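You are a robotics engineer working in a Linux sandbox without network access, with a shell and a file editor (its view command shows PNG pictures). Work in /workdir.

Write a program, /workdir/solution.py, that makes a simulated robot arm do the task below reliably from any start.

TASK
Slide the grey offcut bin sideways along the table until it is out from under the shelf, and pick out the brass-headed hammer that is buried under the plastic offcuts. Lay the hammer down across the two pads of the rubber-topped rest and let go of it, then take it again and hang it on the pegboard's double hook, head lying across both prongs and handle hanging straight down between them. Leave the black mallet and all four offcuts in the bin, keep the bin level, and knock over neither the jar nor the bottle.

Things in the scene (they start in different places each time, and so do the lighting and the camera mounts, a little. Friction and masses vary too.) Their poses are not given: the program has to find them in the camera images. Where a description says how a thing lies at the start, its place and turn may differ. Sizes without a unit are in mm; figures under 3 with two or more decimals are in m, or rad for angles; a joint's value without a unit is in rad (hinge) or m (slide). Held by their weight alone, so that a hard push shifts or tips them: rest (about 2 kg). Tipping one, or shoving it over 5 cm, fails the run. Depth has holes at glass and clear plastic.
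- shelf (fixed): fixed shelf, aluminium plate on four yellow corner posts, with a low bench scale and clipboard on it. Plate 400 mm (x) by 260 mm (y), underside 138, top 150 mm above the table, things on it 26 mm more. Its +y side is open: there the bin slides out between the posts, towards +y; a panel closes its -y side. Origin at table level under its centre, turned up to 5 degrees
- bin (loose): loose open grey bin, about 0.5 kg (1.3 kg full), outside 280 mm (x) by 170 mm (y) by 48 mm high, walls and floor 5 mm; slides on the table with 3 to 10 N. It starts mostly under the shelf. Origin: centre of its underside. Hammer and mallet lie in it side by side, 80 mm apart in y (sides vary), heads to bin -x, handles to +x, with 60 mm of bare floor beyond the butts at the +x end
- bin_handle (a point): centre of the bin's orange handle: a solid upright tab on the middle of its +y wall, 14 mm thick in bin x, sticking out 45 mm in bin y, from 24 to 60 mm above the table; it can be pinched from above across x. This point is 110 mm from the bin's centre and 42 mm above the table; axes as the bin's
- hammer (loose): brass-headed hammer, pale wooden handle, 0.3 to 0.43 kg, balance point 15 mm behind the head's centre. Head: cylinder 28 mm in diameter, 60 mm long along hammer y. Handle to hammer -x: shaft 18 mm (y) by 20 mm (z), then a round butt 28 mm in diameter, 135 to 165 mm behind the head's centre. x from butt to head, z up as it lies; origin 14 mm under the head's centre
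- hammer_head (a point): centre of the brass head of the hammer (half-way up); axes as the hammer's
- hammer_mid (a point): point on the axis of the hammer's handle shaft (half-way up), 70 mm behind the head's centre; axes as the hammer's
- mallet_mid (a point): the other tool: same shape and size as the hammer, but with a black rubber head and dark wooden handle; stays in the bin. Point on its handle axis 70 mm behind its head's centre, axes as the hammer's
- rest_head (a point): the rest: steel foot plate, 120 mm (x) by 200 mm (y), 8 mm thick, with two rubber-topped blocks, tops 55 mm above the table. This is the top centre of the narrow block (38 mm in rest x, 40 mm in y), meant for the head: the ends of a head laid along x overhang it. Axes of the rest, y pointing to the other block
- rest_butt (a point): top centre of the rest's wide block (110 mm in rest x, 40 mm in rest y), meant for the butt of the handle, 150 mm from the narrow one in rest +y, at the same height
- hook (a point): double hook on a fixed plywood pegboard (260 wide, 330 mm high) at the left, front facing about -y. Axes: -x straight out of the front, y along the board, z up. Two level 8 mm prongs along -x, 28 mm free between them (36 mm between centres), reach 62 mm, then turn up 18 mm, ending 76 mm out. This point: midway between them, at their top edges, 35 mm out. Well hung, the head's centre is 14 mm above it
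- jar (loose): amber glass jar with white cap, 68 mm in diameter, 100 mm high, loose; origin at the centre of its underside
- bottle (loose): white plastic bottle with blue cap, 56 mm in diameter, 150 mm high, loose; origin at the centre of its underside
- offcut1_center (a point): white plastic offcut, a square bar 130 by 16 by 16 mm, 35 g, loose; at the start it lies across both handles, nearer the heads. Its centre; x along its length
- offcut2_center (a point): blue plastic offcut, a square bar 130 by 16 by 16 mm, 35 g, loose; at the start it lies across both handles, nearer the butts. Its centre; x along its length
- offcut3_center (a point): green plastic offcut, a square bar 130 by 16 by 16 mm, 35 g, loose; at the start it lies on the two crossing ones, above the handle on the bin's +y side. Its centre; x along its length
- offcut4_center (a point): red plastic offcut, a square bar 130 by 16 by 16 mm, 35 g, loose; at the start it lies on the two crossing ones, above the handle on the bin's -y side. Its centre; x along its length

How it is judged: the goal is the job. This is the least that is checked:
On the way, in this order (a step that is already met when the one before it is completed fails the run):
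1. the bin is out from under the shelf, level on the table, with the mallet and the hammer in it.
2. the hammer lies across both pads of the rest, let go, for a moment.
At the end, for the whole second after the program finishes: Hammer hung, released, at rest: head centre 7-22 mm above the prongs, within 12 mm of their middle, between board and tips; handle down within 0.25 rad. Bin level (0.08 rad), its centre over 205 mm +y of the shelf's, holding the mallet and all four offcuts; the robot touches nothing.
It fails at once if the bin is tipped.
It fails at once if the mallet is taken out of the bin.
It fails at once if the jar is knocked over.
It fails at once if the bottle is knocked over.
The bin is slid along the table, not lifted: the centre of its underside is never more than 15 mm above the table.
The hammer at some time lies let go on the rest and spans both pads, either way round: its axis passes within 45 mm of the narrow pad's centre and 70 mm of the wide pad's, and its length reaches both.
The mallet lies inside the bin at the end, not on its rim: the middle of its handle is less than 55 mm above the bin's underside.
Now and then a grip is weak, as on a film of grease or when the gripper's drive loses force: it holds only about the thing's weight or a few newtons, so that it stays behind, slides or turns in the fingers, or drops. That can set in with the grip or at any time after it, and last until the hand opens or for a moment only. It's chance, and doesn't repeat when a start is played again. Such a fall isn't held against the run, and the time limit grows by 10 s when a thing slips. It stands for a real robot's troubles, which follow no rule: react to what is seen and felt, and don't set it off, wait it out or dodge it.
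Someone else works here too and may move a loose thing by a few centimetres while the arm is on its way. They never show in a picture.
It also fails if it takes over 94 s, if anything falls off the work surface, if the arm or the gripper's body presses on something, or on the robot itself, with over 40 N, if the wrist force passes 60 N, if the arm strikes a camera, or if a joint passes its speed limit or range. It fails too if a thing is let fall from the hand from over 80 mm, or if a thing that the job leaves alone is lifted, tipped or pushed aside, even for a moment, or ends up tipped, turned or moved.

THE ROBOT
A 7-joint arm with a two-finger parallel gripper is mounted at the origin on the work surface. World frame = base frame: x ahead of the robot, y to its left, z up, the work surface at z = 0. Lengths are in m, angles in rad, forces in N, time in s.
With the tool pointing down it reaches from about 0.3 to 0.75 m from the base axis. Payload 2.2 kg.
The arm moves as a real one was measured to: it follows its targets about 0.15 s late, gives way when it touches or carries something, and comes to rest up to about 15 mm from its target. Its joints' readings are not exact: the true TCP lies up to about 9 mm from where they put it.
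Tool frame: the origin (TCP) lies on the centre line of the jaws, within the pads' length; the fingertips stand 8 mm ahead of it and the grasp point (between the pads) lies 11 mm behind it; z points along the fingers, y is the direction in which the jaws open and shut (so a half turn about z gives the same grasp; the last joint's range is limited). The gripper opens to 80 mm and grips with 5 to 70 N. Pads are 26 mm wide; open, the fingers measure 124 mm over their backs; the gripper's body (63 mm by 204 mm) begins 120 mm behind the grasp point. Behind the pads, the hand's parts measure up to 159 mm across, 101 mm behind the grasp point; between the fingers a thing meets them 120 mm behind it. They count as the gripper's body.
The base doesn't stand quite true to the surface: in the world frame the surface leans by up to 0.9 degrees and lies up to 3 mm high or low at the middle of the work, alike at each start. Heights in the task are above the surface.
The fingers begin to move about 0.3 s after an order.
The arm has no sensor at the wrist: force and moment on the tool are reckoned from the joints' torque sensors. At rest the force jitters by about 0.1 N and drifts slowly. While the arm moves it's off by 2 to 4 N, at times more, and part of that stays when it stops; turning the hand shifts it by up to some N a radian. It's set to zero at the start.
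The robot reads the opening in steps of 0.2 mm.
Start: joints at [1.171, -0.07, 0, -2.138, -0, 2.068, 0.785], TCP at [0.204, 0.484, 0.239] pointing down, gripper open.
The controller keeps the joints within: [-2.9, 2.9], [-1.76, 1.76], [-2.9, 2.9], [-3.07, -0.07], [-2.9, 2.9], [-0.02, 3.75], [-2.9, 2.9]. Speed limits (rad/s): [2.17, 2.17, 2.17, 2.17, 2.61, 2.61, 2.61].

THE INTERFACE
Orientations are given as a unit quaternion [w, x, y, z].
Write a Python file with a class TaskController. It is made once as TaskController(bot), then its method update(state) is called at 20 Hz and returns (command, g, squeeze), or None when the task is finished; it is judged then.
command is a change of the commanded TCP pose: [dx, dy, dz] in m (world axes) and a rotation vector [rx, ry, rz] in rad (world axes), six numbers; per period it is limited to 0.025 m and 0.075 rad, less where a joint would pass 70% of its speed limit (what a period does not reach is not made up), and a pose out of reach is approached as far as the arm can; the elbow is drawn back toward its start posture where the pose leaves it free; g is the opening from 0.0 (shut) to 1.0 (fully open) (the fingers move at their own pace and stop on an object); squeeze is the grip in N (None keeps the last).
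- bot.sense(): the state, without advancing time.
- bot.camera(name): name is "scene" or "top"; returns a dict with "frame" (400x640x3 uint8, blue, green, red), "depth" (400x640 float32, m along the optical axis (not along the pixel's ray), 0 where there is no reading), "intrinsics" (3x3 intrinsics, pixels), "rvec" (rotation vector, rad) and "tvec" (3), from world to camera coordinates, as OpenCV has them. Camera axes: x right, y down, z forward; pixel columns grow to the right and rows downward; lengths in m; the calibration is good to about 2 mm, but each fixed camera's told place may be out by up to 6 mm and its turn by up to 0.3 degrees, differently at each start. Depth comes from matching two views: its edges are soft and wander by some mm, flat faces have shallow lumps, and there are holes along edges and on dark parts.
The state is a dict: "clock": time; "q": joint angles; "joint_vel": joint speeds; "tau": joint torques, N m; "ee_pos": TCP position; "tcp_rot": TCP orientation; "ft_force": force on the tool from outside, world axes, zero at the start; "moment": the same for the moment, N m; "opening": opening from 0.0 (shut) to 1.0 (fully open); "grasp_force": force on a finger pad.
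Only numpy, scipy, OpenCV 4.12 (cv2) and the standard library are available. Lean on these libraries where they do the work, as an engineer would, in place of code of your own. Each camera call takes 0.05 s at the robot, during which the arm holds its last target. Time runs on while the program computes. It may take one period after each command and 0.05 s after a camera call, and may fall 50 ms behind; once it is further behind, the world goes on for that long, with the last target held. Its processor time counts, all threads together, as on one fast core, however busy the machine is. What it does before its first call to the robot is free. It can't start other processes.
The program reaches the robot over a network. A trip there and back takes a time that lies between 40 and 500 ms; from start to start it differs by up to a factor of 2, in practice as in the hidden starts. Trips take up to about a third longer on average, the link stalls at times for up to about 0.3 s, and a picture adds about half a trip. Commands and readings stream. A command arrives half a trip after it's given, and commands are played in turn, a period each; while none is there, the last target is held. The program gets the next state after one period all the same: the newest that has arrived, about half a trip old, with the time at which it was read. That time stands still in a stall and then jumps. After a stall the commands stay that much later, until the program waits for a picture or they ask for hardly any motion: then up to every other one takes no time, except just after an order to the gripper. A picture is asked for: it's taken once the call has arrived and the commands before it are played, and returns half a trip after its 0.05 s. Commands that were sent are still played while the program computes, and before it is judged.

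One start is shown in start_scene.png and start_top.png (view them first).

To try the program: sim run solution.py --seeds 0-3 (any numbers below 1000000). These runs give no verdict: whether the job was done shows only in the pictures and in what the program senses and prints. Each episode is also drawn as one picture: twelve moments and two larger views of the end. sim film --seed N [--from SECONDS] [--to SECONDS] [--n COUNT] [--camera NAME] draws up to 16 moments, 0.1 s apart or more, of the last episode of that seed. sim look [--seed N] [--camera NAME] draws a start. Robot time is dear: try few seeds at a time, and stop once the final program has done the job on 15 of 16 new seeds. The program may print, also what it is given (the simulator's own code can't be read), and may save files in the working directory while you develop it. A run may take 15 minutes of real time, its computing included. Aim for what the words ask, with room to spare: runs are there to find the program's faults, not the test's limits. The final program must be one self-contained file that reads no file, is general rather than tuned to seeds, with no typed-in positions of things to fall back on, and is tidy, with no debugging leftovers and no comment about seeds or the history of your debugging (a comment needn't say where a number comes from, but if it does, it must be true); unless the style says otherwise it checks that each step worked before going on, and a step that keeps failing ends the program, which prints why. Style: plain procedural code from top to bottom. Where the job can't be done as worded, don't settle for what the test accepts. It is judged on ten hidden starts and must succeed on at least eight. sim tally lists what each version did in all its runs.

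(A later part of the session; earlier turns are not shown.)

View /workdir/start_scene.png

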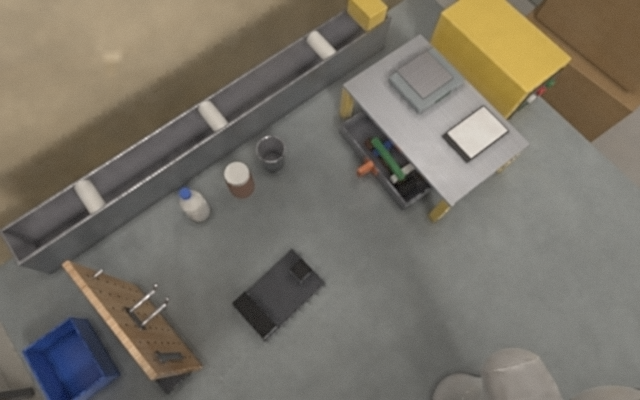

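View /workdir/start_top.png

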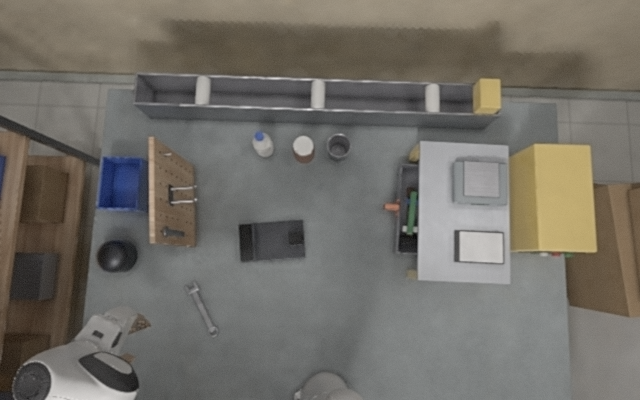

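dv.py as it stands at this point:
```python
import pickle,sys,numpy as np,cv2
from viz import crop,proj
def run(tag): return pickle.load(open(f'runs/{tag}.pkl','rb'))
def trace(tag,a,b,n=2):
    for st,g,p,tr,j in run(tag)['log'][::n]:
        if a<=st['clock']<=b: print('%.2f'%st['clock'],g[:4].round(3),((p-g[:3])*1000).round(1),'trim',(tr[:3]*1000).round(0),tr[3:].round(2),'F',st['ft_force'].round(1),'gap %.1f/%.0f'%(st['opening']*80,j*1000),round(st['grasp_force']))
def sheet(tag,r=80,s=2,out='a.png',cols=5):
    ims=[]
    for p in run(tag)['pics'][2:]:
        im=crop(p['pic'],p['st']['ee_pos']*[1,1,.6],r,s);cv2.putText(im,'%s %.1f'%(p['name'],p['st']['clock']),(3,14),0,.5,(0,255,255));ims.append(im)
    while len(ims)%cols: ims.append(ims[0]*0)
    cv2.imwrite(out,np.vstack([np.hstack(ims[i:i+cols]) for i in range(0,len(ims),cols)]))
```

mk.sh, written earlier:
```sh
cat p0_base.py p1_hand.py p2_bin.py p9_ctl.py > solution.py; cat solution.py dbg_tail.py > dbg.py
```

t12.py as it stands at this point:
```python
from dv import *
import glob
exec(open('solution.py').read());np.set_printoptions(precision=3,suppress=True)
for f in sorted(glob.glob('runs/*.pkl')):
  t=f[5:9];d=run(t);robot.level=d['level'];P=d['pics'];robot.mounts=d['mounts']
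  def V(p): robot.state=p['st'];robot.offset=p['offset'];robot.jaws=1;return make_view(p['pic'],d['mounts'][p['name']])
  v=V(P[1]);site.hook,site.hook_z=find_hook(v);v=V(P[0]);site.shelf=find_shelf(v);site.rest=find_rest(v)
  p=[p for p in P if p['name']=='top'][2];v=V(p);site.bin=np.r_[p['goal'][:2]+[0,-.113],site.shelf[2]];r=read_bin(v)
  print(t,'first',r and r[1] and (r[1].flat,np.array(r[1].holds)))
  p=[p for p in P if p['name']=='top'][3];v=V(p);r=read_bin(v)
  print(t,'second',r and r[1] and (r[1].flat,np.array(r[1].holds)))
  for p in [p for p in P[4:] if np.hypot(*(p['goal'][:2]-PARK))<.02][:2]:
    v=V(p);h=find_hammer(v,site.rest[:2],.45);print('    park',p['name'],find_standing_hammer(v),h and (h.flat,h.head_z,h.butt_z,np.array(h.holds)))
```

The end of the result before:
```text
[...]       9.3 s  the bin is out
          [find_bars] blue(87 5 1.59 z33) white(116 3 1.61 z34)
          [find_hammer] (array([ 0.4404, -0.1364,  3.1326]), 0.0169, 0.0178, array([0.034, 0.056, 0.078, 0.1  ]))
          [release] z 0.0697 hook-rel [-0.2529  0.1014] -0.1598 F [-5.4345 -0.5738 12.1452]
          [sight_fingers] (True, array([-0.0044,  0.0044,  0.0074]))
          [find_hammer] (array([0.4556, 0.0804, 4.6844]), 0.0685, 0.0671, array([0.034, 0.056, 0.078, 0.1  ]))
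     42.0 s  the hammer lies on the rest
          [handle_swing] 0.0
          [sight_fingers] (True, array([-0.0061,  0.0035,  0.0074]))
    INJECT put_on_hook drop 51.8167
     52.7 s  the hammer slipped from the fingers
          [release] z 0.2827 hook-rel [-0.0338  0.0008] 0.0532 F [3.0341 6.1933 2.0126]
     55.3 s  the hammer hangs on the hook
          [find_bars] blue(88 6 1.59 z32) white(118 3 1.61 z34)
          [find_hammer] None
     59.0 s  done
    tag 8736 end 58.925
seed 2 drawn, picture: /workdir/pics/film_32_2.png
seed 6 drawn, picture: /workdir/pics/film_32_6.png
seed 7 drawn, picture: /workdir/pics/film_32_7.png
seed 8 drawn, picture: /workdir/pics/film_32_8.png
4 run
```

```bash
cd /workdir; cat > t13.py <<'E'
from dv import *
import glob
exec(open('solution.py').read());np.set_printoptions(precision=1,suppress=True,linewidth=170)
for f in sorted(glob.glob('runs/*.pkl')):
  t=f[5:9];d=run(t);robot.level=d['level'];P=d['pics'];robot.mounts=d['mounts']
  def V(p): robot.state=p['st'];robot.offset=p['offset'];robot.jaws=1;return make_view(p['pic'],d['mounts'][p['name']])
  r0=find_rest(V(P[1]));o=[]
  for p in P[4:]:
    if p['goal'][2]<.16 and p['name']=='scene' or np.hypot(*(p['goal'][:2]-PARK))<.02:
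      try: r=find_rest(V(p),r0);o.append('%s%.0f %s'%(p['name'][0],p['st']['clock'],(r-r0)*[1000,1000,100]))
      except Failure: o.append('fail')
  print(t,*o)
E
python3 t13.py; python3 -c "
from dv import *
trace('3287',13.8,15.6,3);trace('3287',19.5,21.2,3);trace('3287',22.3,24.8,2)
ims=[]
for t,c,t0 in (('3287',[.56,-.03,.04],8),('5146',[.52,.0,.04],38)):
  for p in [p for p in run(t)['pics'] if p['st']['clock']>t0][:3]:
    im=crop(p['pic'],c,66,3);cv2.putText(im,'%s %.1f'%(p['name'],p['st']['clock']),(3,14),0,.5,(0,255,255));ims.append(im)
cv2.imwrite('a.png',np.vstack([np.hstack(ims[i:i+3]) for i in range(0,len(ims),3)]))"
```

View /workdir/a.png

```text
1355 t37 [-0.1 -0.   1.2] s38 [2.4 0.1 0.4] s45 [-0.2  1.3 -0.8] s49 [0.8 0.1 0.6] t65 [-0.9 -0.8  1.2] s67 [-1.1  0.4 -0.7]
3287 s45 [ 0.7 -2.2  1.5] s50 [ 3.4 -1.7  2.8] t58 [-0.4  0.3  1.4] s59 [ 1.7 -1.3  2.1] s68 [-2.   8.4 -4.1] s73 [-3.5  7.  -5. ] t88 [-5.8  9.6 -5.9] s90 [-2.1  8.2 -4.1]
5146 s38 [ 0.6 -1.1 -0.1] t40 [ 2.2 -0.4 -2.8] s40 [-1.7 -0.2 -1.6] s50 [-0.6  0.2 -0.3] s55 [-1.6 -0.1 -0.6] t71 [ 2.2 -1.1 -2.8] s73 [-0.4  0.2 -0.8]
5383 t38 [ 0.7 -0.7  1. ] s38 [0.1 0.5 0.2] s46 [1.1 2.  1.7] s50 [3.3 1.  4.1] t66 [0.9 0.3 0.3] s68 [-0.2  1.6 -0.4]
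5398 s39 [ 23.5 -10.3   3.2] s44 [12.2 -8.6 -2.8] t57 [ 21.2 -10.5   2. ] s57 [17.2 -9.6  0.3] s66 [ 15.1 -10.1  -0.9] s72 [ 14.9 -11.1  -0.7] t87 [ 21.2 -10.8   2.8] s89 [ 16.1 -10.6  -1. ]
7713 s41 [-19.6 -11.9  -1.8] s46 [-16.1 -12.    1.2]
8601 s38 [-3.1  0.5 -2.2] s43 [-3.  -0.1 -0.9] t65 [-3.  -1.5  0.4] s68 [-1.5  0.6 -0.6]
8702 t40 [ 1.5 -0.1  1.3] s40 [-0.1 -0.3 -0.6] s48 [ 2.1 -0.5  0.5] s53 [ 0.5 -0.3  0.5] t69 [1.8 0.4 1.2] s71 [ 0.2  0.2 -0.3]
8736 s37 [-0.1  0.7 -0.3] s42 [0.6 0.1 0.8] t57 [-1.3  0.9 -1.6] s59 [-0.5  0.4 -1.1]
8880 s38 [ 1.2 -1.  -0.3] s43 [ 0.5 -1.2 -0.2] t51 [3.3 0.2 3.4] s51 [ 3.2 -0.5  2. ] s59 [-0.7 -1.7 -0.9] s64 [ 4.3 -1.9  1.9] t80 [2.4 0.3 2.9] s82 [ 3.2 -1.5  2.4]
13.83 [ 0.661 -0.039  0.09   1.382] [-54.4 -10.7  15.4] trim [ 0. -3.  3.] [ 0. -0. -0.] F [-0.6 -0.6  0.5] gap 13.3/0 25
13.98 [ 0.672 -0.035  0.09   1.525] [-50.3  -9.3  11.8] trim [ 1. -4.  0.] [ 0. -0. -0.] F [ 0.4  0.1 -0.1] gap 13.3/0 25
14.13 [ 0.675 -0.035  0.089  1.556] [-37.   -6.    9.2] trim [ 2. -5. -2.] [ 0. -0.  0.] F [-1.2 -2.  -0.7] gap 13.3/0 25
14.28 [ 0.675 -0.035  0.078  1.556] [-21.7  -3.4  16.1] trim [ 5. -5. -3.] [ 0.   -0.    0.02] F [-0.7  0.4  0.7] gap 13.3/0 25
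14.43 [ 0.675 -0.035  0.06   1.556] [-8.4 -3.  30. ] trim [ 8. -4. -3.] [0.   0.   0.04] F [ 0.2 -0.  -0.3] gap 13.3/0 25
14.58 [ 0.675 -0.035  0.044  1.556] [-1.  -4.1 41.8] trim [ 9. -4. -3.] [0.   0.   0.05] F [-1.2 -0.5 -1.1] gap 13.3/0 25
14.73 [ 0.675 -0.035  0.038  1.556] [ 1.4 -4.6 41.8] trim [ 9. -3. -3.] [0.   0.   0.05] F [-0.7 -0.2  1.2] gap 13.3/0 25
14.88 [ 0.675 -0.035  0.038  1.556] [ 0.7 -3.2 24.8] trim [ 9. -2. -3.] [-0.    0.    0.05] F [-0.4 -0.6  0.2] gap 13.3/25 25
15.03 [ 0.675 -0.035  0.038  1.556] [ 2.  -1.8  4.5] trim [ 9. -2. -3.] [-0.    0.    0.05] F [-0.8  0.3 -0.2] gap 13.3/25 25
15.18 [ 0.675 -0.035  0.038  1.556] [ 1.5 -0.4 -5.8] trim [ 9. -2. -3.] [-0.    0.    0.05] F [-2.5 -0.4 -0.5] gap 13.5/25 24
15.33 [ 0.675 -0.035  0.038  1.556] [ 3.4  0.7 -4.5] trim [ 9. -2. -3.] [-0.    0.    0.05] F [-2.8 -0.5  1.3] gap 13.5/25 24
15.48 [ 0.675 -0.035  0.038  1.556] [ 4.2  1.  -3.9] trim [ 9. -2. -3.] [-0.    0.    0.05] F [-4.1 -0.7  1.9] gap 17.5/25 2
19.53 [ 0.609 -0.018  0.089  0.939] [-51.   16.6   9.3] trim [-4.  1. 13.] [-0.   -0.   -0.02] F [-0.8 -1.5 -0.9] gap 13.1/0 25
19.68 [ 0.624 -0.023  0.089  1.134] [-53.7  16.9  13.3] trim [-3.  2. 10.] [-0.   -0.   -0.02] F [-0.8 -0.5  0.5] gap 13.1/0 25
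19.83 [ 0.638 -0.028  0.089  1.329] [-53.3  18.2  16.3] trim [-3.  2.  6.] [-0.   -0.   -0.02] F [ 0.3  0.1 -0.1] gap 13.1/0 25
19.98 [ 0.65  -0.033  0.089  1.498] [-51.7  18.2  14.8] trim [-3.  2.  2.] [-0.   -0.   -0.02] F [-1.  -0.6  0.8] gap 13.1/0 25
20.13 [ 0.655 -0.034  0.089  1.556] [-41.7  16.7  11.1] trim [-3.  2. -1.] [-0.   -0.   -0.02] F [-1.1  0.2  1.5] gap 13.1/0 25
20.28 [ 0.655 -0.034  0.082  1.556] [-27.2  13.1  14.4] trim [-1.  0. -2.] [-0.01 -0.    0.  ] F [ 0.6  0.5 -0.8] gap 13.1/0 25
20.43 [ 0.655 -0.034  0.065  1.556] [-14.    8.7  27. ] trim [ 4. -3. -2.] [-0.01 -0.    0.03] F [-0.6  0.3  0.4] gap 13.1/0 25
20.58 [ 0.655 -0.034  0.047  1.556] [-6.2  6.  39.4] trim [ 6. -4. -2.] [-0.01  0.    0.05] F [-0.5  0.3  0.4] gap 13.1/0 25
20.73 [ 0.655 -0.034  0.039  1.556] [-3.1  5.2 43.6] trim [ 7. -5. -2.] [-0.01  0.    0.05] F [-1.3 -0.9  1.8] gap 13.1/0 25
20.88 [ 0.655 -0.034  0.038  1.556] [-3.1  4.  31.1] trim [ 8. -6. -3.] [-0.01  0.    0.05] F [0.2 0.1 1. ] gap 13.1/25 25
21.03 [ 0.655 -0.034  0.038  1.556] [-1.2  2.9 11. ] trim [ 8. -6. -3.] [-0.01  0.    0.05] F [-2.5 -0.   1.8] gap 13.1/25 25
21.18 [ 0.655 -0.034  0.038  1.556] [2.1 2.6 1.2] trim [ 8. -6. -3.] [-0.01  0.    0.05] F [-1.4 -0.6  5.7] gap 13.1/25 25
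22.33 [ 0.579 -0.032  0.068  1.489] [67.1 -5.7  0.4] trim [-2. -5. 13.] [-0.02  0.    0.02] F [ 2.5 -0.2  2.3] gap 37.6/40 0
22.43 [ 0.579 -0.032  0.056  1.489] [39.7 -5.1 19.5] trim [-11.  -4.  13.] [-0.02  0.    0.01] F [-0.4  0.5  1.4] gap 39.8/40 0
22.53 [ 0.579 -0.032  0.045  1.489] [17.8 -4.5 33.8] trim [-15.  -3.  13.] [-0.02 -0.    0.  ] F [-3.4  0.9 -0.8] gap 40.0/40 0
22.63 [ 0.579 -0.032  0.039  1.489] [ 9.1 -4.4 43.9] trim [-16.  -2.  13.] [-0.02 -0.    0.  ] F [-0.2  1.6  0.1] gap 40.0/40 0
22.73 [ 0.579 -0.032  0.038  1.489] [ 6.6 -4.2 46.6] trim [-17.  -2.  13.] [-0.02 -0.   -0.  ] F [1.6 0.2 1.2] gap 40.0/40 0
22.83 [ 0.579 -0.032  0.038  1.489] [-0.3 -3.4 39.3] trim [-17.  -2.  13.] [-0.02 -0.   -0.  ] F [ 1.4 -0.1  1.5] gap 40.0/0 0
22.93 [ 0.579 -0.032  0.038  1.489] [-10.2  -2.4  26.5] trim [-17.  -2.  13.] [-0.02 -0.   -0.  ] F [-1.2 -0.6  0. ] gap 40.0/0 0
23.03 [ 0.579 -0.032  0.038  1.489] [-16.4  -1.5  16.6] trim [-17.  -2.  13.] [-0.02 -0.   -0.  ] F [-0.8  0.3  2.9] gap 40.0/0 2
23.13 [ 0.579 -0.032  0.038  1.489] [-15.2  -1.4  15.2] trim [-17.  -2.  13.] [-0.02 -0.   -0.  ] F [-2.7  0.3  7.4] gap 40.0/0 3
23.23 [ 0.579 -0.032  0.038  1.489] [-14.9  -1.3  15.7] trim [-17.  -2.  13.] [-0.02 -0.   -0.  ] F [-1.7  0.4  5.5] gap 40.0/0 3
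23.33 [ 0.579 -0.032  0.038  1.489] [-14.9  -1.3  15.7] trim [-17.  -2.  13.] [-0.02 -0.   -0.  ] F [-1.6 -0.   5.1] gap 40.0/0 3
23.43 [ 0.579 -0.032  0.038  1.489] [-13.9  -1.4  16. ] trim [-17.  -2.  13.] [-0.02 -0.   -0.  ] F [-0.1  0.4  3.9] gap 36.0/0 2
23.53 [ 0.579 -0.032  0.038  1.489] [-12.4  -1.5  16.5] trim [-17.  -2.  13.] [-0.02 -0.   -0.  ] F [-0.9  0.3  2.7] gap 26.8/0 2
23.63 [ 0.579 -0.032  0.038  1.489] [-12.7  -1.5  16.2] trim [-17.  -2.  13.] [-0.02 -0.   -0.  ] F [-1.6  0.2  2.3] gap 16.9/0 2
23.73 [ 0.579 -0.032  0.038  1.489] [-15.   -1.3  14.6] trim [-17.  -2.  13.] [-0.02 -0.   -0.  ] F [ 1.1  0.2 -0.3] gap 7.0/0 0
23.83 [ 0.579 -0.032  0.038  1.489] [-16.9  -1.   13.3] trim [-17.  -2.  13.] [-0.02 -0.   -0.  ] F [ 0.3  0.2 -0.4] gap 1.0/0 0
23.93 [ 0.579 -0.032  0.038  1.489] [-17.   -0.9  13.2] trim [-17.  -2.  13.] [-0.02 -0.   -0.  ] F [ 0.6  0.3 -0.7] gap 0.4/0 0
24.03 [ 0.579 -0.032  0.038  1.489] [-17.   -1.   13.2] trim [-17.  -2.  13.] [-0.02 -0.   -0.  ] F [-0.   0.1 -0.9] gap 0.4/12 0
24.13 [ 0.579 -0.032  0.038  1.489] [-17.   -1.   13.2] trim [-17.  -2.  13.] [-0.02 -0.   -0.  ] F [ 0.4  0.2 -1.1] gap 0.4/12 0
24.23 [ 0.579 -0.032  0.038  1.489] [-17.   -1.   13.2] trim [-17.  -2.  13.] [-0.02 -0.   -0.  ] F [ 0.3  0.3 -1. ] gap 0.4/12 0
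24.33 [ 0.579 -0.032  0.038  1.489] [-17.   -0.9  13.2] trim [-17.  -2.  13.] [-0.02 -0.   -0.  ] F [-0.1  0.3 -1. ] gap 0.4/12 0
24.43 [ 0.579 -0.032  0.038  1.489] [-17.   -0.9  13.2] trim [-17.  -2.  13.] [-0.02 -0.   -0.  ] F [ 0.3  0.1 -1.1] gap 0.4/12 0
24.53 [ 0.579 -0.032  0.038  1.489] [-17.   -0.9  13.2] trim [-17.  -2.  13.] [-0.02 -0.   -0.  ] F [-0.3  0.1 -0.6] gap 4.6/12 0
24.63 [ 0.579 -0.032  0.049  1.489] [-17.   -1.    2.7] trim [-14.  -2.  10.] [-0.02 -0.   -0.  ] F [-0.3  0.5 -0.9] gap 11.1/12 0
24.73 [ 0.579 -0.032  0.073  1.489] [-17.   -1.  -21.8] trim [-11.  -1.  10.] [-0.02 -0.   -0.  ] F [-0.   0.2 -0.8] gap 12.3/12 0
```

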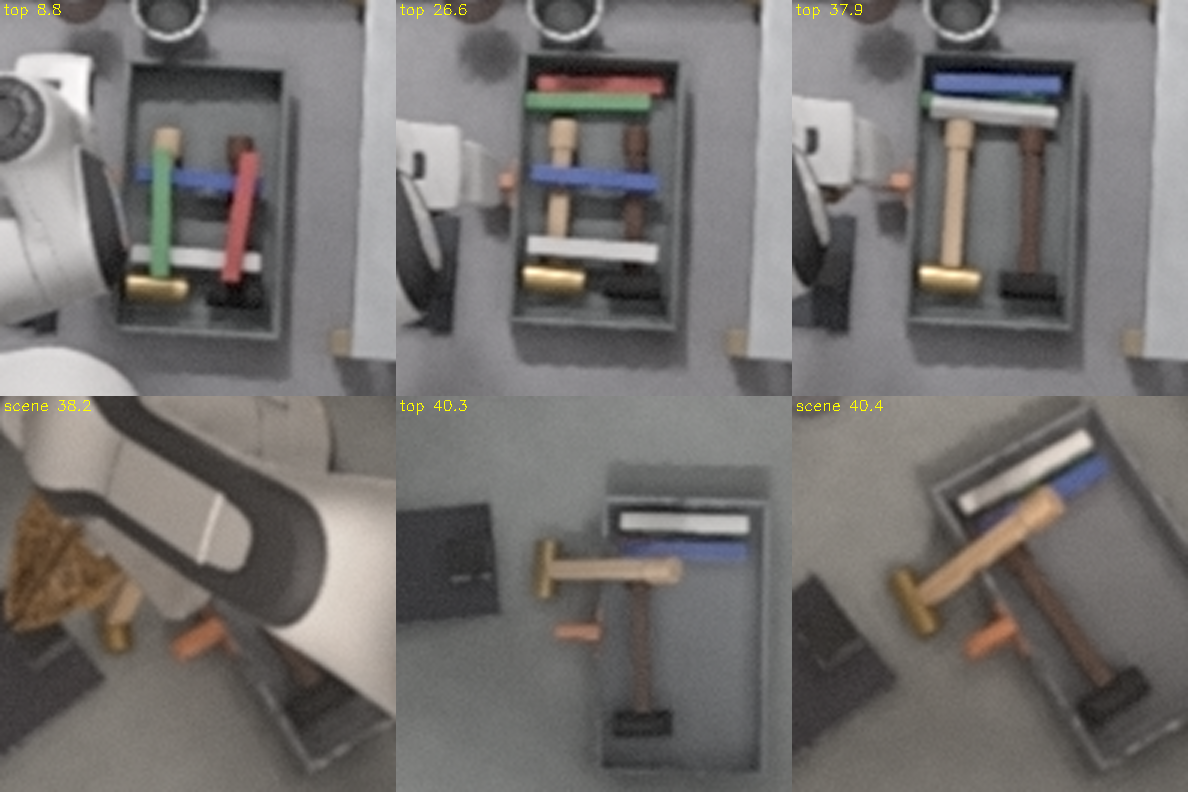

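```bash
cd /workdir && sh mk.sh; wc -l solution.py; cat p0_base.py
```

```bash
cd /workdir && cat p1_hand.py
```

```bash
cd /workdir && head -c 29000 p2_bin.py
```

```bash
cd /workdir && tail -c +29001 p2_bin.py | head -c 29000; echo ------; cat p9_ctl.py
```

```bash
cd /workdir && cat dbg_tail.py ed.py dv.py mk.sh; sim tally; wc -c p*.py
```

```text
1174 solution.py
"""Slide the bin out, uncover the hammer, lay it on the rest, then hang it on the hook.

Planning is done in the table frame: the top camera's world frame, levelled so
that the table is z = 0. A hand pose is [x, y, z, yaw, lean about x, lean about y];
at yaw 0 the jaws close along y. A flat pose is [x, y, yaw]. A footprint is a list
of rectangles (centre x, centre y, size x, size y). Lengths are in m.
"""
from types import SimpleNamespace

import cv2
import numpy as np
from scipy.optimize import least_squares
from scipy.spatial.transform import Rotation

PERIOD = 0.05
STROKE = 0.080
UP = np.array([0.0, 0.0, 1.0])
QUARTER = np.pi / 2

SHELF = [(0, 0, 0.400, 0.260)]
REST_BLOCKS = [(0, 0, 0.038, 0.040), (0, 0.150, 0.110, 0.040)]
REST_FOOT = [(0, 0.075, 0.120, 0.200)]
REST_TOP = 0.055
BIN = [(0, 0, 0.280, 0.170)]
BIN_WALLS = [(x, 0, 0.010, 0.175) for x in (-0.1375, 0.1375)] + [(0, y, 0.285, 0.010) for y in (-0.0825, 0.0825)]
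BIN_FLOOR, BIN_RIM = 0.005, 0.048
TAB_OUT, TAB_HEIGHT = 0.110, 0.042
BOARD = [(0.010, 0, 0.020, 0.280)]
HOOK_OUT, HOOK_TIP = 0.040, 0.018
HEAD = [(0, 0, 0.028, 0.060)]
HANDLE = [(-0.075, 0, 0.122, 0.018), (-0.150, 0, 0.030, 0.028)]
HEAD_RADIUS = 0.014
BAR_LENGTH, BAR_SIDE = 0.130, 0.016
BAR = [(0, 0, BAR_LENGTH, BAR_SIDE)]
FINGER = [(0.008, 0.0065), (-0.077, 0.040), (-0.112, 0.0415)]  # its outline in a picture: (tool z, thickness)
PAD_WIDTH, TIP_REACH = 0.026, 0.008

BIN_AND_HAND = BIN + [(0, TAB_OUT, 0.060, 0.050)]
HAMMER_COVER = HEAD + [(-0.083, 0, 0.138, 0.022)]  # an offcut over this would be lifted with the hammer
NECK = 0.034  # behind the head's centre, where the hammer is first taken
NECK_ROOM = [(-NECK, 0, PAD_WIDTH, 0.046)]
STOW_SLOTS = (0.112, 0.092)  # bin x at which offcuts are laid across the bare floor
OVER_TIPS = HOOK_TIP + 0.022  # how far above its hung height the head passes the prongs' tips
SLANT = np.pi / 4
PARK = (0.22, 0.28)  # where the hand hides nothing from the cameras
TRIES = 4

# The arm's links (modified DH: a, d, alpha), and how far friction holds each joint back (rad).
LINKS = [(0, 0.333, 0), (0, 0, -QUARTER), (0, 0.316, QUARTER), (0.0825, 0, QUARTER),
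         (-0.0825, 0.384, -QUARTER), (0, 0, QUARTER), (0.088, 0, QUARTER)]
FRICTION = np.array([0, 0, 0, 0.003, 0.017, 0.017, 0.018])
JOINT_SPEEDS = 0.58 * np.array([2.17] * 4 + [2.61] * 3)  # above 70% of the limits the controller drops motion
TRIM_LIMITS = np.array([0.10] * 3 + [0.5] * 3)

robot = SimpleNamespace()  # the arm, gripper and cameras
site = SimpleNamespace()  # where things were last seen


class Failure(Exception):
    """The job cannot go on; the message says why."""


# ---------------------------------------------------------------- geometry

def heading(yaw):
    return np.array([np.cos(yaw), np.sin(yaw)])


def wrap(angle, period=2 * np.pi):
    return (angle + period / 2) % period - period / 2


def to_local(flat, xy):
    c, s = heading(flat[2])
    return (np.asarray(xy)[..., :2] - flat[:2]) @ np.array([[c, -s], [s, c]])


def to_table(flat, xy):
    c, s = heading(flat[2])
    return np.asarray(xy) @ np.array([[c, s], [-s, c]]) + flat[:2]


def distance_to(footprint, flat, xy):
    """Signed distance of points from a footprint lying at a flat pose."""
    local = to_local(flat, xy)
    distances = []
    for cx, cy, sx, sy in footprint:
        dx, dy = abs(local[..., 0] - cx) - sx / 2, abs(local[..., 1] - cy) - sy / 2
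        distances.append(np.hypot(np.maximum(dx, 0), np.maximum(dy, 0)) + np.minimum(np.maximum(dx, dy), 0))
    return np.min(distances, axis=0)


def hand_pose(xy, z, yaw, lean=(0.0, 0.0)):
    return np.array([xy[0], xy[1], z, yaw, lean[0], lean[1]])


def lean_toward(yaw, angle):
    """The lean that points the fingers `angle` off the vertical, toward a heading."""
    return angle * heading(yaw - QUARTER)


def at_height(pose, z):
    return np.r_[pose[:2], z, pose[3:]]


def shifted(pose, shift):
    return np.r_[pose[:3] + shift, pose[3:]]


def orientation(pose):
    return Rotation.from_rotvec([pose[4], pose[5], 0]) * Rotation.from_euler("xz", [np.pi, pose[3]])


# ------------------------------------------------------------------ motion

def tcp():
    """Measured position and orientation of the TCP in the table frame."""
    position = robot.level.inv().apply(robot.state["ee_pos"]) + robot.offset
    return position, robot.level.inv() * Rotation.from_quat(robot.state["tcp_rot"], scalar_first=True)


def gap():
    return robot.state["opening"] * STROKE


def start_arm(level, height):
    """Take over from the start pose. `level` and `height` place the table in the base frame."""
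    robot.level, robot.offset = level, -height * UP
    position, turn = tcp()
    x_axis = turn.apply([1, 0, 0])
    robot.goal = hand_pose(position, position[2], np.arctan2(x_axis[1], x_axis[0]))
    robot.sent = (position - robot.offset, turn)
    robot.trail = [np.r_[position - robot.offset, robot.goal[3:]]] * 6
    robot.trim, robot.drag = np.zeros(6), np.zeros(7)
    robot.jaws, robot.squeeze = STROKE, 30.0


def jacobian():
    frame, columns = np.eye(4), []
    for (a, d, alpha), angle in zip(LINKS, robot.state["q"]):
        (c, s), (ca, sa) = heading(angle), heading(alpha)
        frame = frame @ [[c, -s, 0, a], [s * ca, c * ca, -sa, -d * sa], [s * sa, c * sa, ca, d * ca], [0, 0, 0, 1]]
        columns.append((frame[:3, 2], robot.state["ee_pos"] - frame[:3, 3]))
    axes, levers = np.array(columns).transpose(1, 0, 2)
    return np.hstack([np.cross(axes, levers), axes]).T


def joint_turns(old, new):
    """What the joints must turn in one period between two hand poses, with the elbow's own drift."""
    twist = np.r_[new[:3] - old[:3], (orientation(new) * orientation(old).inv()).as_rotvec()]
    to_twist, drift = jacobian(), robot.state["joint_vel"] * PERIOD
    return drift + np.linalg.pinv(to_twist) @ (twist - to_twist @ drift)


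def step(pose, free=(1, 1, 1)):
    """Command one period. The target leads by the joints' friction; a trim on the `free` axes takes out the rest."""
    robot.goal = pose
    robot.trail = robot.trail[1:] + [shifted(pose, -robot.offset)]
    due, motion = np.mean(robot.trail[:3], axis=0), robot.trail[3] - robot.trail[0]
    position, turn = tcp()
    if np.linalg.norm(robot.state["ft_force"]) < 20:  # never wind up against an obstacle
        miss = due[:3] - (position - robot.offset)
        miss -= motion[:3] * (miss @ motion[:3]) / (motion[:3] @ motion[:3] + 0.002 ** 2)  # that part is mostly lag
        twist = (orientation(due) * turn.inv()).as_rotvec()
        robot.trim[:3] += 0.10 * miss * free / (1 + (np.linalg.norm(motion[:3]) / 0.03) ** 2)
        robot.trim[3:] += 0.05 * twist * min(free) / (1 + (np.linalg.norm(motion[3:]) / 0.03) ** 2)
        robot.trim = np.clip(robot.trim, -TRIM_LIMITS, TRIM_LIMITS)
    robot.drag = np.clip(robot.drag + np.clip(joint_turns(*robot.trail[-2:]) / 0.004, -1, 1), -1, 1)

    lead = robot.trim + jacobian() @ (FRICTION * robot.drag)
    shift = robot.trail[-1][:3] + lead[:3] - robot.sent[0]
    spin = (Rotation.from_rotvec(lead[3:]) * orientation(pose) * robot.sent[1].inv()).as_rotvec()
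    shift /= max(1, np.linalg.norm(shift) / 0.0245)
    spin /= max(1, np.linalg.norm(spin) / 0.074)
    robot.sent = (robot.sent[0] + shift, Rotation.from_rotvec(spin) * robot.sent[1])
    yield np.r_[robot.level.apply(shift), robot.level.apply(spin)], robot.jaws / STROKE, robot.squeeze


def stay():
    """Make the hand's present position its goal."""
    robot.goal = np.r_[tcp()[0], robot.goal[3:]]
    robot.trail = [shifted(robot.goal, -robot.offset)] * 6


def path(waypoints, speed):
    """Poses, one per period, from the present goal through the waypoints, corners rounded."""
    corners = np.array([robot.goal, *waypoints])
    legs = np.diff(corners, axis=0)
    times = np.maximum(np.linalg.norm(legs[:, :3], axis=1) / speed, np.linalg.norm(legs[:, 3:], axis=1) / 1.3)
    times = np.r_[0, np.cumsum(times + 1e-6)]
    ticks = np.arange(-3, np.ceil(times[-1] / PERIOD) + 5) * PERIOD
    return np.column_stack([np.convolve(np.interp(ticks, times, c), np.ones(5) / 5, "valid") for c in corners.T])


def move(*waypoints, speed=0.35, until=None, free=(1, 1, 1), linger=0):
    """Follow a path, then `linger` some periods for the lagging arm. False if `until` cut it short."""
    poses = path(waypoints, speed)
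    poses = np.vstack([robot.goal, poses, *[poses[-1]] * linger])
    progress, last = 0.0, len(poses) - 1
    while progress < last:
        i = int(progress)
        overspeed = max(abs(joint_turns(poses[i], poses[i + 1])) / (JOINT_SPEEDS * PERIOD))
        progress = min(progress + 1 / max(overspeed, 1), last)
        yield from step(np.array([np.interp(progress, np.arange(last + 1), c) for c in poses.T]), free)
        if until and until():
            stay()
            return False
    return True


def pause(seconds, free=(1, 1, 1)):
    for _ in range(round(seconds / PERIOD)):
        yield from step(robot.goal, free)


def settle(tolerance=0.002, longest=1.0):
    """Wait until the hand stands still at its goal."""
    for _ in range(round(longest / PERIOD)):
        before = tcp()[0]
        yield from step(robot.goal)
        now = tcp()[0]
        if np.linalg.norm(now - robot.goal[:3]) < tolerance and np.linalg.norm(now - before) < 0.0007:
            return


def force_change(limit, direction=None):
    """A test for `move`: has the force on the hand changed by `limit` (along `direction`) since now?"""
    before = robot.state["ft_force"].copy()

    def test():
        change = robot.state["ft_force"] - before
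        return (np.linalg.norm(change) if direction is None else change @ direction) > limit
    return test


def hand_empty():
    return gap() < 0.007


def grip_failing():
    return robot.state["grasp_force"] < 0.5 * robot.squeeze


def close_jaws(squeeze):
    """Close until the fingers have stopped; returns the width they hold."""
    robot.jaws, robot.squeeze = 0.0, squeeze
    widths = [gap()]
    for _ in range(40):
        yield from step(robot.goal, free=(0, 0, 0))
        widths.append(gap())
        if len(widths) > 8 and widths[-1] < widths[0] - 0.002 and widths[-3] - widths[-1] < 0.0005:
            break
    return gap()


def open_jaws(width):
    """Open to `width`, waiting until the fingers are clear of what they held."""
    clear = min(gap() + 0.006, width - 0.002)
    robot.jaws = width
    for _ in range(30):
        yield from step(robot.goal, free=(0, 0, 0))
        if gap() > clear:
            return
    raise Failure("the gripper does not open")


# ------------------------------------------------------------------ cameras

def make_view(picture, mount):
    """A picture with its pixels' rays and points; `mount` takes its world frame to the table frame."""
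    turn = mount[0] @ cv2.Rodrigues(picture["rvec"])[0].T
    eye = mount[1] - turn @ picture["tvec"]
    depth, lens = picture["depth"], picture["intrinsics"]
    rows, columns = np.indices(depth.shape, np.float32)
    rays = cv2.transform(cv2.merge([columns, rows, np.ones_like(rows)]), turn @ np.linalg.inv(lens))
    points = rays * np.where(depth > 0, depth, np.nan)[..., None] + eye.astype(np.float32)
    hue, saturation, value = cv2.split(cv2.cvtColor(picture["frame"].astype(np.float32), cv2.COLOR_BGR2HSV))
    return SimpleNamespace(bgr=picture["frame"], hue=(hue + 60) % 360 - 60,
                           saturation=saturation, value=value,
                           warmth=cv2.transform(picture["frame"].astype(np.float32), np.array([[-1.0, 0, 1]])),
                           rays=rays, points=points, z=points[..., 2], eye=eye, projection=lens @ turn.T)


def look(name):
    picture = robot.bot.camera(name)
    robot.state = robot.bot.sense()
    return make_view(picture, robot.mounts[name])


def on_plane(view, mask, z):
    """Where the masked pixels' rays meet a height: sharper in x and y than the depth is."""
    rays = view.rays[mask]
    return view.eye[:2] + rays[:, :2] * ((z - view.eye[2]) / rays[:, 2])[:, None]


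def sample(view, image, points):
    """The values of one of a view's images where a 2-D array of points appears in it."""
    pixels = ((points - view.eye) @ view.projection.T).astype(np.float32)
    return cv2.remap(image, pixels[..., :2] / pixels[..., 2:], None, cv2.INTER_LINEAR)


def table_plane(picture):
    """The table's lean, and its height at the base, in a picture's world frame."""
    points = make_view(picture, (np.eye(3), np.zeros(3))).points[::3, ::3].reshape(-1, 3).astype(float)
    reach = np.hypot(points[:, 0], points[:, 1])
    points = points[(abs(points[:, 2]) < 0.03) & (reach > 0.25) & (reach < 0.8) & (points[:, 0] > 0.15)]
    for _ in range(4):
        terms = np.c_[points[:, :2], np.ones(len(points))]
        plane = np.linalg.lstsq(terms, points[:, 2], rcond=None)[0]
        error = points[:, 2] - terms @ plane
        points = points[abs(error) < 2.3 * error.std()]
    return np.array([plane[1], -plane[0], 0]), plane[2]


def search_footprint(footprint, xy, inside, yaws, cell=0.005, border=0.015):
    """The flat pose at which a footprint best covers the `inside` points and misses the others."""
    radius = max(np.hypot(abs(cx) + sx / 2, abs(cy) + sy / 2) for cx, cy, sx, sy in footprint) + border
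    half = int(radius / cell) + 1
    low, high = xy[inside].min(axis=0) - 2 * radius, xy[inside].max(axis=0) + 2 * radius
    edges = [np.arange(a, b + cell, cell) for a, b in zip(low, high)]
    votes = np.histogram2d(*xy.T, edges, weights=np.where(inside, 1.0, -1.0))[0]
    votes = np.sign(votes).astype(np.float32)
    grid = np.moveaxis(np.mgrid[-half:half + 1, -half:half + 1], 0, -1) * cell
    best_score, best = -np.inf, None
    for yaw in yaws:
        distance = distance_to(footprint, np.array([0, 0, yaw]), grid)
        kernel = np.where(distance < 0, 1, np.where(distance < border, -0.5, 0)).astype(np.float32)
        _, score, _, (j, i) = cv2.minMaxLoc(cv2.matchTemplate(votes, kernel, cv2.TM_CCORR))
        if score > best_score:
            best_score, best = score, np.r_[low + (np.array([i, j]) + half + 0.5) * cell, yaw]
    return best


def refine_footprint(footprint, xy, inside, flat):
    """Polish a flat pose. Also returns the share of points within the footprint that agree."""
    near = abs(distance_to(footprint, flat, xy)) < 0.018
    edge, label = xy[near], inside[near]
    if label.sum() < 10:
        return flat, 0.0
    flat = least_squares(lambda f: 0.5 - 0.5 * np.tanh(distance_to(footprint, f, edge) / 0.004) - label,
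                         flat, x_scale=[0.01, 0.01, 0.1], max_nfev=15, ftol=1e-4).x
    within = inside[distance_to(footprint, flat, xy) < -0.003]
    return flat, within.sum() / (len(within) + 10)


def find_raised(name, footprint, view, low, high, yaws, near=None):
    """Find a footprint whose top lies between two heights, within reach or around a flat pose."""
    points = view.points[(view.z > -0.02) & (view.z < high)]
    if near is None:
        points = points[np.hypot(points[:, 0], points[:, 1]) < 0.95]
    else:
        points = points[np.hypot(*(points[:, :2] - near[:2]).T) < 0.30]
        points = points[distance_to(footprint, near, points) < 0.09]
    inside = points[:, 2] > low
    if inside.sum() > 50:
        flat = search_footprint(footprint, points[:, :2], inside, yaws)
        flat, agreement = refine_footprint(footprint, points[:, :2], inside, flat)
        if agreement > 0.6:
            return flat
    raise Failure(f"cannot find the {name}")


def find_shelf(view):
    return find_raised("shelf", SHELF, view, 0.130, 0.185, np.radians(np.arange(-6, 7, 3)))


def find_rest(view, near=None):
    yaws = np.radians(np.arange(-20, 21, 5)) + (0 if near is None else near[2])
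    return find_raised("rest", REST_BLOCKS, view, 0.036, 0.066, yaws, near)
```

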